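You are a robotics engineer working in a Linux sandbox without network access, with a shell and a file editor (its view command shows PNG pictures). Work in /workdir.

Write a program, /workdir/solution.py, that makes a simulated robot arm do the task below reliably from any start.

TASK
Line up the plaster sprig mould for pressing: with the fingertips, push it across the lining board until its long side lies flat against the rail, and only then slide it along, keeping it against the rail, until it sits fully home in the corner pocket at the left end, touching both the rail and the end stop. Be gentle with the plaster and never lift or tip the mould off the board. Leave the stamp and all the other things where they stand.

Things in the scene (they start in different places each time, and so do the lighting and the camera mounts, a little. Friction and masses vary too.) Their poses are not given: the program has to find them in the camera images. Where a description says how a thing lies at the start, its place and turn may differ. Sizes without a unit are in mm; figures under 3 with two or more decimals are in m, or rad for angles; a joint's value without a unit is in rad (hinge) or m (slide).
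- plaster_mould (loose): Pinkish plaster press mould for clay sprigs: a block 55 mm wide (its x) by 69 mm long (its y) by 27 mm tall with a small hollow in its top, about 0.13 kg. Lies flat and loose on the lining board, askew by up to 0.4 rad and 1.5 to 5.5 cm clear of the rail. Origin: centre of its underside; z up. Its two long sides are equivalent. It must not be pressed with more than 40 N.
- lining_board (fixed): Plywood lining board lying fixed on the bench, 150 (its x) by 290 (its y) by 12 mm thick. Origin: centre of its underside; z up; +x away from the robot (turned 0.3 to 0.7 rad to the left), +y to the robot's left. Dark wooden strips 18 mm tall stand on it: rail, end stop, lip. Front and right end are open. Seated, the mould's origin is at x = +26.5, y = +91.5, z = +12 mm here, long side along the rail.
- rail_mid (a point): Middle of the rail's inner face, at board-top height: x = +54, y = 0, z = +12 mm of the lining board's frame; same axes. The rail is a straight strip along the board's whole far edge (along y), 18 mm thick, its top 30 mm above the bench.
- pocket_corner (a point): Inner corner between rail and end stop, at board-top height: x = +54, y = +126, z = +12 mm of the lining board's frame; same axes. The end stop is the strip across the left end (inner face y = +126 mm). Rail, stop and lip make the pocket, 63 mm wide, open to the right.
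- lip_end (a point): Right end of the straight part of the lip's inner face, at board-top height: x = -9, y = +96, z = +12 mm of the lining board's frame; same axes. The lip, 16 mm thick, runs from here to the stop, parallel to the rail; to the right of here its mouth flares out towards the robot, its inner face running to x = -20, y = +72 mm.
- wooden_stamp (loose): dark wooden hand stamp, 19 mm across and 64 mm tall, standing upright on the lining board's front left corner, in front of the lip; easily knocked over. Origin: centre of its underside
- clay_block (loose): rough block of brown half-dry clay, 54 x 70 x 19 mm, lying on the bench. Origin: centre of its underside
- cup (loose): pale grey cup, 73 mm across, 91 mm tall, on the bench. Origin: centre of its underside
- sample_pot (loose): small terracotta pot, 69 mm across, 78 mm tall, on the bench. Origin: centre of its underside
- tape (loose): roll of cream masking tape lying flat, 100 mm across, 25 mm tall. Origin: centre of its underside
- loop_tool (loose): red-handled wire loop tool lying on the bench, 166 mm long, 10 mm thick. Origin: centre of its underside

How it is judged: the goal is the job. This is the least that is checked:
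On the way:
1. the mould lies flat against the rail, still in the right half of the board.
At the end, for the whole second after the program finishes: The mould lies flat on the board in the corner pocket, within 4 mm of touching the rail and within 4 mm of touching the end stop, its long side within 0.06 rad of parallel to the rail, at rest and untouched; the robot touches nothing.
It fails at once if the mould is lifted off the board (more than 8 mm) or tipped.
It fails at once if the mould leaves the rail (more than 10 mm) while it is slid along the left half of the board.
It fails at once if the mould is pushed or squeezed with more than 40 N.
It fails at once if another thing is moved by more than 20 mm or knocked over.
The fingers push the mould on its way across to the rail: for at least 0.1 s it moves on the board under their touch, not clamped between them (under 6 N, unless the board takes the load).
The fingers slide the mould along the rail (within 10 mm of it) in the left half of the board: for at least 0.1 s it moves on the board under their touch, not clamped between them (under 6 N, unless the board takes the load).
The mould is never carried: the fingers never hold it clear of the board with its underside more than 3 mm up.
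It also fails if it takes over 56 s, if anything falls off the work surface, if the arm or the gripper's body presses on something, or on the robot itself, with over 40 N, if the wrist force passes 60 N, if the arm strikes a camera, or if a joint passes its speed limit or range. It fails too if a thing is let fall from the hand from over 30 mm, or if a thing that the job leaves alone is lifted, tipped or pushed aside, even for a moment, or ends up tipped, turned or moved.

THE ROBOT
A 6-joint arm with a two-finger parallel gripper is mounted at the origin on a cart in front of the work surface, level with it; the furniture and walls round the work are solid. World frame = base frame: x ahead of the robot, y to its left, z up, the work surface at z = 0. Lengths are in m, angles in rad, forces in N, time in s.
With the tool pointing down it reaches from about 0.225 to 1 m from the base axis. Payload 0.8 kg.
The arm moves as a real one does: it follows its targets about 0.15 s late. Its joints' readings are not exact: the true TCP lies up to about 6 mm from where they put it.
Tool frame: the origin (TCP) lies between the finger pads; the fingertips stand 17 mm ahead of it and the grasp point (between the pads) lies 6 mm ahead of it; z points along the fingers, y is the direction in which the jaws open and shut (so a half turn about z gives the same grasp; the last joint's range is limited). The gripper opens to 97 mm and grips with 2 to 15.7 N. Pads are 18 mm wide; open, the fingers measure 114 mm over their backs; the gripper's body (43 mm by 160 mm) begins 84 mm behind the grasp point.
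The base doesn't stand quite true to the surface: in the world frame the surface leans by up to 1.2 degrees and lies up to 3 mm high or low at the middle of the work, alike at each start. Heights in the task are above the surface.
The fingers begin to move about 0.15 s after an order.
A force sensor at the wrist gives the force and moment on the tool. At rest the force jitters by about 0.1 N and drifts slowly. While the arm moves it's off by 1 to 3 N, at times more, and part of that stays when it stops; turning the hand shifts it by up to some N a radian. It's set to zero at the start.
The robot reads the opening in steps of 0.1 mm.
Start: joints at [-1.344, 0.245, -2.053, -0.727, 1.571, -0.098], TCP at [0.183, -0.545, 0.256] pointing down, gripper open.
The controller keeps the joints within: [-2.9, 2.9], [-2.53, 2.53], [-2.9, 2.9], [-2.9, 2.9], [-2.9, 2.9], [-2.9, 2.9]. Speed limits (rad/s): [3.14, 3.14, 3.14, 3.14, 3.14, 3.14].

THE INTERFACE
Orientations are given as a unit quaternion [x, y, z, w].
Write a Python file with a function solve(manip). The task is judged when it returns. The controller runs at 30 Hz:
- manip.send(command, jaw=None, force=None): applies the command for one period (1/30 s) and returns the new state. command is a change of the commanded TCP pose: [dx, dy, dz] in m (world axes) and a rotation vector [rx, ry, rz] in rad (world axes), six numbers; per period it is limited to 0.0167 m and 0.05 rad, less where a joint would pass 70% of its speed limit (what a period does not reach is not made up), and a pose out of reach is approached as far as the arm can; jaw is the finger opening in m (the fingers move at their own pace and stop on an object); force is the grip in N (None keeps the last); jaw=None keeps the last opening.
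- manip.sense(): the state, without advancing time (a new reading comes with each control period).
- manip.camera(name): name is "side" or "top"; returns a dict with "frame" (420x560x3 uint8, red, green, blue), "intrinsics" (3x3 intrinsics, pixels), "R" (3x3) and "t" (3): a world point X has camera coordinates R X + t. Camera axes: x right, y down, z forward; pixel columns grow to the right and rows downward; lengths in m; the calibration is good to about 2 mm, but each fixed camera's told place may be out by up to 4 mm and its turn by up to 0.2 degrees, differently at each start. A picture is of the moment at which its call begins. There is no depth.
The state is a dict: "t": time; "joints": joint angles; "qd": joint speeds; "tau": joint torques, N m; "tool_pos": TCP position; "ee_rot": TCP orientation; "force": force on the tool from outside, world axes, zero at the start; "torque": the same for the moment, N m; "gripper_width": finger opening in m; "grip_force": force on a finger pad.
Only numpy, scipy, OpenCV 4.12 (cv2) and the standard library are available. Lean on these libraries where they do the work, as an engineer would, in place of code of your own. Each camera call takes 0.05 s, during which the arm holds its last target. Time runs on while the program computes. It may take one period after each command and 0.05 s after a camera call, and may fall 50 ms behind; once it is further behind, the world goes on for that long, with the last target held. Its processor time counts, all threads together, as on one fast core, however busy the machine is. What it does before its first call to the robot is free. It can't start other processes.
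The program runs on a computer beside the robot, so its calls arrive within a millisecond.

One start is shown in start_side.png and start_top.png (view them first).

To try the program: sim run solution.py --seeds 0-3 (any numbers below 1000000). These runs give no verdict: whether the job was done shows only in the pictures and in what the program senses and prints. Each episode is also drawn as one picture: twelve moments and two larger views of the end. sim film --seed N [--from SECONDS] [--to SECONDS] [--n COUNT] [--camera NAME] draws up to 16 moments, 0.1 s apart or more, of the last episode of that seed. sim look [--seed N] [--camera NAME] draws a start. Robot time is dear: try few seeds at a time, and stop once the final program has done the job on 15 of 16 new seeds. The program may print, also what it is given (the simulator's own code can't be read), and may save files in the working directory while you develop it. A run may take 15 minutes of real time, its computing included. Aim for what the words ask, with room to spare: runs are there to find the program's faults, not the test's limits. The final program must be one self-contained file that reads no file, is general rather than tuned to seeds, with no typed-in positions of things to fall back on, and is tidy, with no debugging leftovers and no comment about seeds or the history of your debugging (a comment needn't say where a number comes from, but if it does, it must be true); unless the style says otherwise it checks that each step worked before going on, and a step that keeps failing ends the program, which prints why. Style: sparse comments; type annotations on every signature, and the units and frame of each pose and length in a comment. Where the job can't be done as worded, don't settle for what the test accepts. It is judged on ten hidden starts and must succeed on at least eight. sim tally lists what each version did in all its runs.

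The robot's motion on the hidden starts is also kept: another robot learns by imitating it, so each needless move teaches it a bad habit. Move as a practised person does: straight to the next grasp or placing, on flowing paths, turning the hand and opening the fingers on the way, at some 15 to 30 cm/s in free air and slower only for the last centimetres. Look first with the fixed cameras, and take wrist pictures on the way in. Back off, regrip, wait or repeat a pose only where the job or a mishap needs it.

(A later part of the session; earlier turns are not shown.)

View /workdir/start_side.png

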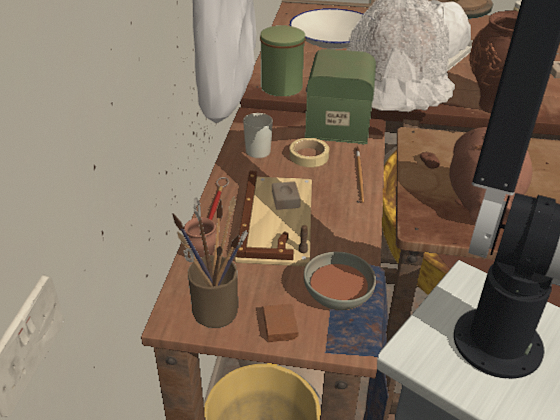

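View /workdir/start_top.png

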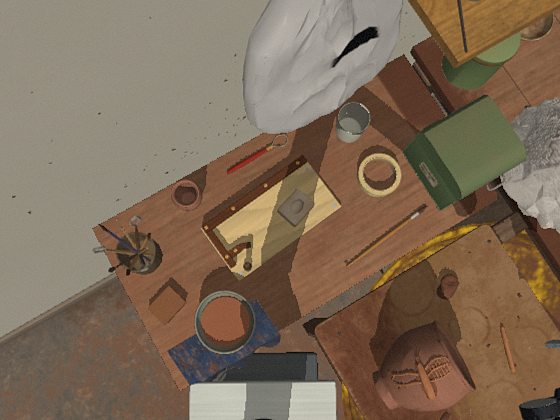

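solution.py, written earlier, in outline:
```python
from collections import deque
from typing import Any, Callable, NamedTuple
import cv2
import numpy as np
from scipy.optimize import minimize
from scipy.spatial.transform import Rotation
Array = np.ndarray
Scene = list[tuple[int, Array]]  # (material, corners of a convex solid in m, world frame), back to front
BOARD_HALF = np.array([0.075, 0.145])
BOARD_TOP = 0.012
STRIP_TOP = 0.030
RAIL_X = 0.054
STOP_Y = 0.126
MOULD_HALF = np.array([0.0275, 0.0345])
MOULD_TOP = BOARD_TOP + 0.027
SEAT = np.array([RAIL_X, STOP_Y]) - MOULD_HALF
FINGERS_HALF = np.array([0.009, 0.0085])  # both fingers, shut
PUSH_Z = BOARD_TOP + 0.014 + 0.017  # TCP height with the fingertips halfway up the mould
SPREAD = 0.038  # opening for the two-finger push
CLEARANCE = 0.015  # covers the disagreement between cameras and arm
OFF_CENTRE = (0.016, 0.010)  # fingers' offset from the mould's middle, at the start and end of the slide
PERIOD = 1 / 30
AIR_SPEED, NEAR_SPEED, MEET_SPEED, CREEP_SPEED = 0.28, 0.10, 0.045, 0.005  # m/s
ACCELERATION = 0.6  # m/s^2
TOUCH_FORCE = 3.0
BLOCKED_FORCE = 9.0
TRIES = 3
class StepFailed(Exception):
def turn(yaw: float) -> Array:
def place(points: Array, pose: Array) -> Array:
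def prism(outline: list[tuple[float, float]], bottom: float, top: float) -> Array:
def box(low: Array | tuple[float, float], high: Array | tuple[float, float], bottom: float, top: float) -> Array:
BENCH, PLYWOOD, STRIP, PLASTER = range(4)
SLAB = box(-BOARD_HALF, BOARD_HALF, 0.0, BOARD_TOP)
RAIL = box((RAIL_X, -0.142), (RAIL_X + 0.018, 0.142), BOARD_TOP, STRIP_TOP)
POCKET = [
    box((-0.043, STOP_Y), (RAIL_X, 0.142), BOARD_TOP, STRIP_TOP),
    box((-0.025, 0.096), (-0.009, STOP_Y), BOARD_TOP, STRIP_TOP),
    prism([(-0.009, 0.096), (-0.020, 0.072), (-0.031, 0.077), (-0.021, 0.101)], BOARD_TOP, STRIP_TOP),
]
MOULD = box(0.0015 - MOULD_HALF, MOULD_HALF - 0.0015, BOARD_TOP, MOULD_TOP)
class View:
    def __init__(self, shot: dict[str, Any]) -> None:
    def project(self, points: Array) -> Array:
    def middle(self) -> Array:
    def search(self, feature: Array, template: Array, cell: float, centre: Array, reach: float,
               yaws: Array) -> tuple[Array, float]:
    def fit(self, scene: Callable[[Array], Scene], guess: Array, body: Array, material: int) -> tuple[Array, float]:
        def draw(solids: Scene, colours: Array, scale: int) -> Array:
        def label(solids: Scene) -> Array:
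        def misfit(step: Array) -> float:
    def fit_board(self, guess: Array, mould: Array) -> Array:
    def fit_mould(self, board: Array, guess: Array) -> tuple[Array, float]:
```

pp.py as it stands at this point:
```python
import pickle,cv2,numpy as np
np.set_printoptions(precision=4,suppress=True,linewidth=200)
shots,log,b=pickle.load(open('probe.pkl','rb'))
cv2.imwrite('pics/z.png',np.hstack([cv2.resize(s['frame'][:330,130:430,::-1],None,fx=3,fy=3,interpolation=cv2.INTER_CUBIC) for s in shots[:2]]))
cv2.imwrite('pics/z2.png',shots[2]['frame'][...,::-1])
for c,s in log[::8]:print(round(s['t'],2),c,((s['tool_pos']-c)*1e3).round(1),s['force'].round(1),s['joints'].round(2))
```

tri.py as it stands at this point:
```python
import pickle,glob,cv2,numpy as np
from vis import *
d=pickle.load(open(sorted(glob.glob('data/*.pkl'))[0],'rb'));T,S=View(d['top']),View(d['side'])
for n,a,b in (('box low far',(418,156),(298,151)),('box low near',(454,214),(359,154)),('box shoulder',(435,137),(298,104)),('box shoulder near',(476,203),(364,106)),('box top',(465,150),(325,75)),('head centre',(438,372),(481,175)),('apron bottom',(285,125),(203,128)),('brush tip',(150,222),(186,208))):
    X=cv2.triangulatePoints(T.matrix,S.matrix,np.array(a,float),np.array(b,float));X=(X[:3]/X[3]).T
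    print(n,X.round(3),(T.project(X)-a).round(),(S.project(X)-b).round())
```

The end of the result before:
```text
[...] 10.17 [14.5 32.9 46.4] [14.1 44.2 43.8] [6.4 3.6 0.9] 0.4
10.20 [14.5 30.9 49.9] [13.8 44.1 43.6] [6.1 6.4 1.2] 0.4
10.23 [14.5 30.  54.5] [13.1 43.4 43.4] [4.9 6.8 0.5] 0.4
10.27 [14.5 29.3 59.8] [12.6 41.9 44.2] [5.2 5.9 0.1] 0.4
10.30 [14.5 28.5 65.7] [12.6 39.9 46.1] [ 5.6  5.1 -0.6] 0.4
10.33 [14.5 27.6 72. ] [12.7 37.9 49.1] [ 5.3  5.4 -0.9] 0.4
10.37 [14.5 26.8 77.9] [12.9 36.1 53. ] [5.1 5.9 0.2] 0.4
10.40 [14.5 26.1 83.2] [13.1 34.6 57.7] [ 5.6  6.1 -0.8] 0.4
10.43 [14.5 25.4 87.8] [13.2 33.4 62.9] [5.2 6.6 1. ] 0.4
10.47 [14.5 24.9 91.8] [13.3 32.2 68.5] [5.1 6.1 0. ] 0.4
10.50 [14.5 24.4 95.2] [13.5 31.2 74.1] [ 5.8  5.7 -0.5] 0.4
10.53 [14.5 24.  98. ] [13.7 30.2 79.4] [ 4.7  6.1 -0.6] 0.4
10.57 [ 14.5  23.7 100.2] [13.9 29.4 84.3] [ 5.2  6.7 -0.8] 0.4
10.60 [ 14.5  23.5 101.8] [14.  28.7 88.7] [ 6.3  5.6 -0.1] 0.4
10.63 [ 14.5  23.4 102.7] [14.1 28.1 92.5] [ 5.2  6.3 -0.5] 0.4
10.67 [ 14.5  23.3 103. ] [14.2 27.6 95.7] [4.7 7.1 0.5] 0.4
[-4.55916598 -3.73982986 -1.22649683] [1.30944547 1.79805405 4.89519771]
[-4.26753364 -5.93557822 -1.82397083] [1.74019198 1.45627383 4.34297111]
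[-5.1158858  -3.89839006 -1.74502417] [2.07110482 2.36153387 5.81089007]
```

```bash
cd /workdir; python3 - <<'E'
import pickle,glob,cv2,numpy as np
from solution import *
rows=[]
for f in sorted(glob.glob('logs/*')):
    log,shots,A,o=pickle.load(open(f,'rb'));S=[s for s in shots if s[0]=='side']
    r=[];r2=[]
    for k in (3,4,6):
        v=View(S[k][1]);c=v.project(o[None])[0].astype(int)-[55,65]
        cr=lambda a:cv2.resize(a[c[1]:c[1]+110,c[0]:c[0]+105],None,fx=3,fy=3,interpolation=cv2.INTER_NEAREST)
        r.append(cr(S[k][1]['frame'][...,::-1]));r.append(cr(cv2.applyColorMap(np.clip((v.chroma.sum(2)+.5)*400,0,255).astype(np.uint8),cv2.COLORMAP_JET)))
    rows.append(np.hstack(r))
cv2.imwrite('pics/z.png',np.vstack(rows))
E
mkdir -p looks; time (for s in $(seq 100 147); do for c in top side; do p=$(sim look --seed $s --camera $c | sed 's/picture: //'); mv $p looks/${s}_$c.png; done; done); ls looks | wc -l
```

View /workdir/pics/z.png

```text
96

real	2m33.374s
user	0m3.002s
sys	0m0.839s
```

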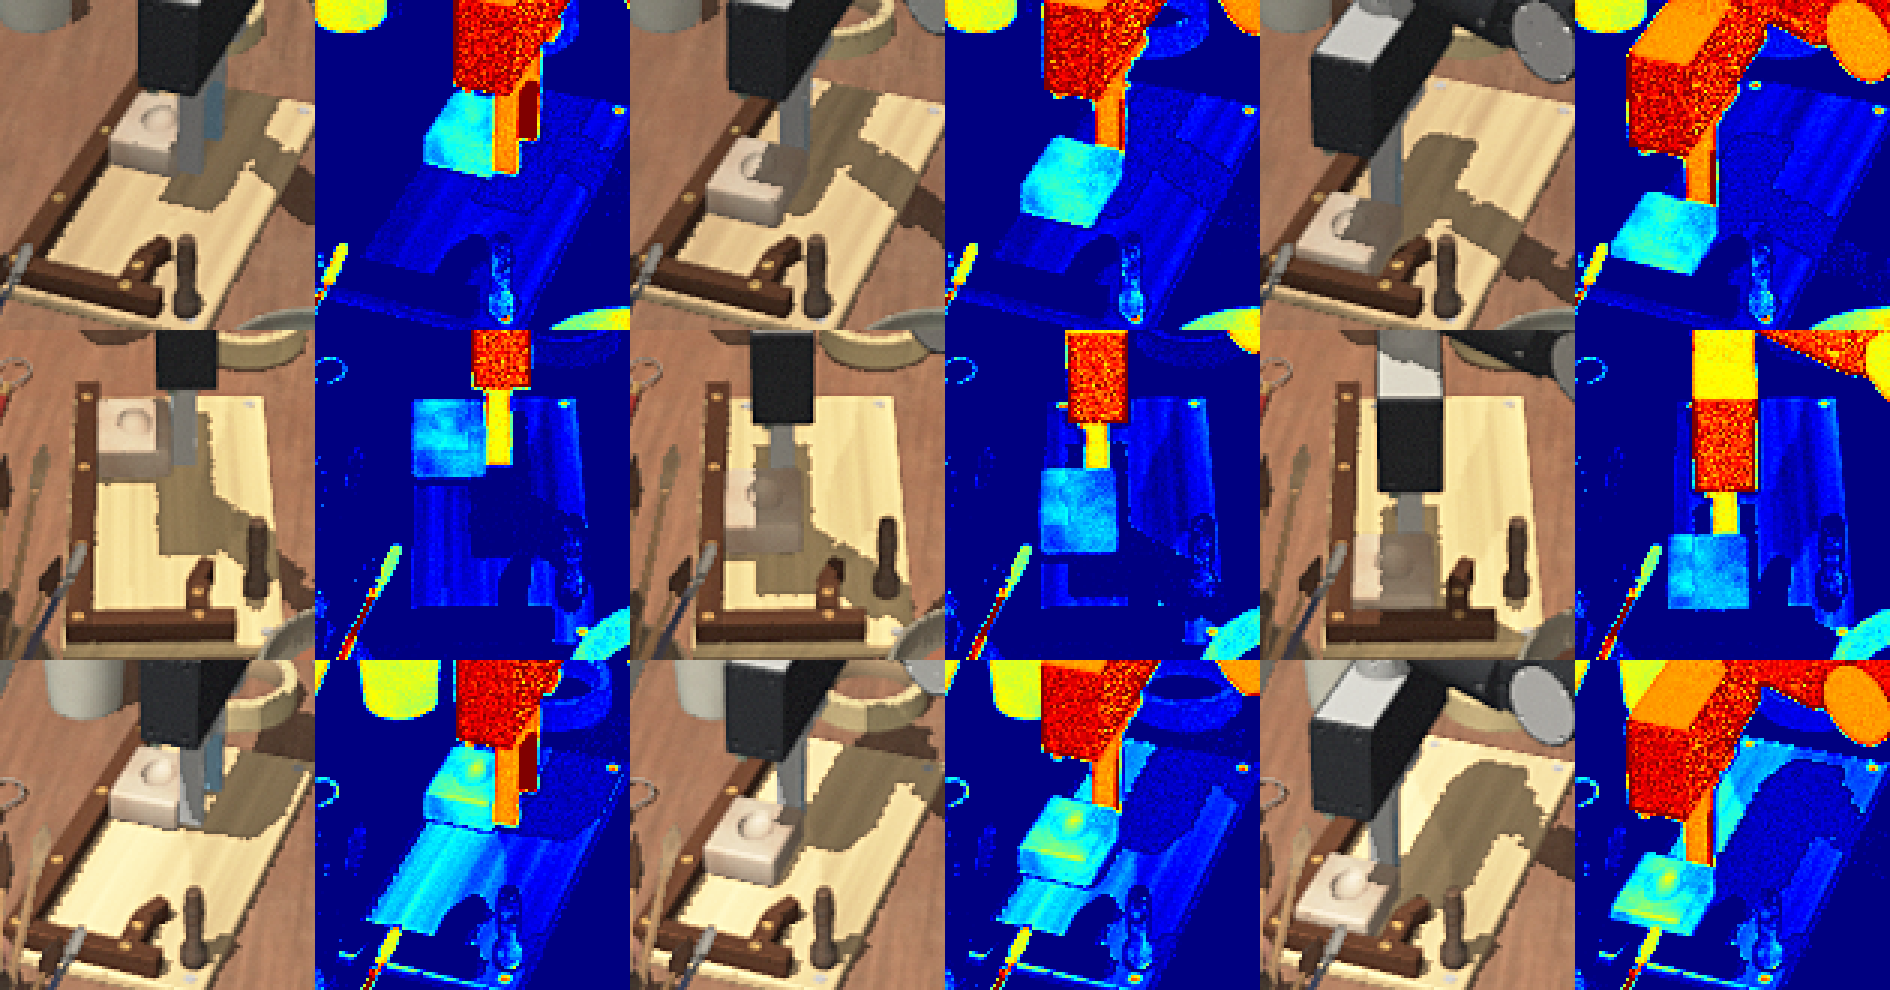

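```bash
cd /workdir; cat > tl.py <<'E'
import pickle,glob,cv2,numpy as np,sys
import solution as S
from solution import *
np.set_printoptions(precision=0,suppress=True,linewidth=200)
d=pickle.load(open(sorted(glob.glob('data/*.pkl'))[0],'rb'))
sc=[];o=View.search
def srch(*a):
    r=o(*a);sc.append(r[1]);return r
View.search=srch
ims=[];rng=np.random.default_rng(0)
for f in sorted(glob.glob('looks/*top.png')):
    fr=cv2.imread(f)[...,::-1].copy();v=View(dict(d['top'],frame=fr));sc.clear()
    try:
        b=find_board(v);m=find_mould(v,b);b=v.fit_board(b,m);m,q=v.fit_mould(b,m)[:2]
    except StepFailed as e: print(f,e);continue
    print(f,b*1e3,m*1e3,np.array(sc)*100,round(q,2),'gap',round(54-1e3*place(MOULD,m)[:,0].max()-1.5))
    c=v.project(np.array([[*b[:2],0]]))[0].astype(int)-[80,70]
    im=cv2.resize(fr[c[1]:c[1]+140,c[0]:c[0]+160,::-1],None,fx=1.5,fy=1.5,interpolation=cv2.INTER_CUBIC)
    for k,pts in board_scene(b,m)[:3]:
        cv2.polylines(im,[cv2.convexHull(np.round(((v.project(pts)-c+.5)*1.5-.5)*16).astype(np.int32))],True,(255,0,0),1,cv2.LINE_AA,4)
    cv2.putText(im,f[6:9],(2,12),0,.45,(255,255,255));ims.append(im)
while len(ims)%8:ims.append(ims[0]*0)
cv2.imwrite('pics/z.png',np.vstack([np.hstack(ims[i:i+8]) for i in range(0,len(ims),8)]))
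ims=[cv2.resize(cv2.imread(f)[140:290,190:360],None,fx=1.4,fy=1.4) for f in sorted(glob.glob('looks/*side.png'))]
cv2.imwrite('pics/z2.png',np.vstack([np.hstack(ims[i:i+8]) for i in range(0,len(ims),8)]))
E
python3 tl.py
```

View /workdir/pics/z.png

View /workdir/pics/z2.png

```text
looks/100_top.png [513. -27. 312.] [ -2. -60. 328.] [84. 95.] 0.95 gap 19
looks/101_top.png [536. -33. 516.] [ -20.  -41. -111.] [87. 96.] 0.91 gap 43
looks/102_top.png [502. -18. 452.] [ -9. -68.  65.] [86. 94.] 0.94 gap 34
looks/103_top.png [534. -10. 646.] [ -5. -86. 124.] [89. 95.] 0.94 gap 27
looks/104_top.png [538. -42. 366.] [-18. -54. -71.] [86. 91.] 0.98 gap 42
looks/105_top.png [524. -22. 539.] [-19. -81.  34.] [88. 95.] 0.92 gap 44
looks/106_top.png [515.  -3. 495.] [  -1.  -87. -253.] [88. 93.] 0.96 gap 20
looks/107_top.png [517. -45. 616.] [-14. -88. 391.] [89. 97.] 0.96 gap 30
looks/108_top.png [553. -42. 426.] [-22. -91. 326.] [84. 96.] 0.95 gap 40
looks/109_top.png [532. -14. 423.] [-12. -85.  -7.] [88. 95.] 0.94 gap 38
looks/110_top.png [479. -45. 483.] [-22. -45. 165.] [83. 95.] 0.96 gap 44
looks/111_top.png [480. -71. 591.] [ -6. -90. 388.] [83. 93.] 0.99 gap 22
looks/112_top.png [477.  -0. 323.] [ -25.  -66. -193.] [87. 95.] 0.95 gap 46
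looks/113_top.png [514. -39. 475.] [-12. -64. 185.] [86. 95.] 0.91 gap 32
looks/114_top.png [540. -42. 580.] [-12. -58.   5.] [87. 95.] 0.94 gap 38
looks/115_top.png [507. -18. 637.] [-29. -88. -73.] [88. 91.] 0.95 gap 53
looks/116_top.png [488.   9. 660.] [-15. -63.  42.] [88. 94.] 0.96 gap 40
looks/117_top.png [534. -47. 426.] [-14. -75. -91.] [87. 95.] 0.94 gap 37
looks/118_top.png [485.  -0. 502.] [ -10.  -82. -144.] [87. 95.] 0.92 gap 32
looks/119_top.png [522.  21. 607.] [ -16.  -39. -286.] [85. 93.] 0.94 gap 34
looks/120_top.png [545. -24. 576.] [ -13.  -62. -108.] [88. 95.] 0.92 gap 36
looks/121_top.png [523.   5. 541.] [-12. -47. -90.] [87. 96.] 0.9 gap 35
looks/122_top.png [512.  -7. 415.] [  -6.  -68. -339.] [85. 94.] 0.95 gap 23
looks/123_top.png [526. -50. 362.] [ -24.  -49. -185.] [87. 94.] 0.96 gap 45
looks/124_top.png [503.   0. 618.] [-10. -41.  76.] [90. 95.] 0.96 gap 34
looks/125_top.png [536. -48. 358.] [-26. -51. 291.] [86. 96.] 0.92 gap 45
looks/126_top.png [515.  14. 711.] [-25. -90. 347.] [88. 96.] 0.97 gap 42
looks/127_top.png [532. -43. 671.] [-20. -62. 242.] [86. 95.] 0.96 gap 39
looks/128_top.png [522. -19. 494.] [-27. -62. 265.] [89. 95.] 0.97 gap 46
looks/129_top.png [505. -25. 639.] [  -7.  -52. -119.] [86. 95.] 0.98 gap 30
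looks/130_top.png [570. -22. 492.] [ -8. -68.  -5.] [88. 96.] 0.94 gap 35
looks/131_top.png [537. -64. 342.] [-26. -39.  63.] [87. 96.] 0.94 gap 50
looks/132_top.png [506.   7. 628.] [ -5. -60. 352.] [81. 96.] 0.96 gap 22
looks/133_top.png [515. -38. 553.] [-12. -79. 298.] [86. 95.] 0.94 gap 29
looks/134_top.png [481. -68. 621.] [-19. -52. 112.] [84. 95.] 0.96 gap 42
looks/135_top.png [525. -24. 686.] [-23. -80. -10.] [86. 96.] 0.95 gap 49
looks/136_top.png [538. -14. 427.] [  -5.  -64. -238.] [87. 95.] 0.9 gap 25
looks/137_top.png [505. -51. 575.] [ -15.  -68. -124.] [87. 95.] 0.95 gap 38
looks/138_top.png [512. -19. 671.] [  -4.  -61. -264.] [87. 95.] 0.93 gap 23
looks/139_top.png [504. -36. 308.] [  -2.  -88. -220.] [89. 94.] 0.94 gap 22
looks/140_top.png [501.  52. 383.] [ -12.  -64. -219.] [84. 92.] 0.97 gap 31
looks/141_top.png [529.  11. 369.] [ -13.  -61. -165.] [89. 93.] 0.98 gap 35
looks/142_top.png [515. -21. 679.] [  -7.  -45. -201.] [86. 94.] 0.95 gap 27
looks/143_top.png [529.  13. 576.] [  -9.  -43. -310.] [87. 94.] 0.91 gap 26
looks/144_top.png [499.  -8. 358.] [-21. -89. 263.] [89. 95.] 0.93 gap 40
looks/145_top.png [582.  -3. 364.] [ -5. -55. 212.] [89. 95.] 0.93 gap 25
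looks/146_top.png [532. -32. 462.] [ -3. -82. 182.] [86. 96.] 0.95 gap 24
looks/147_top.png [526.  23. 545.] [ -7. -78. 151.] [86. 94.] 0.95 gap 29
```

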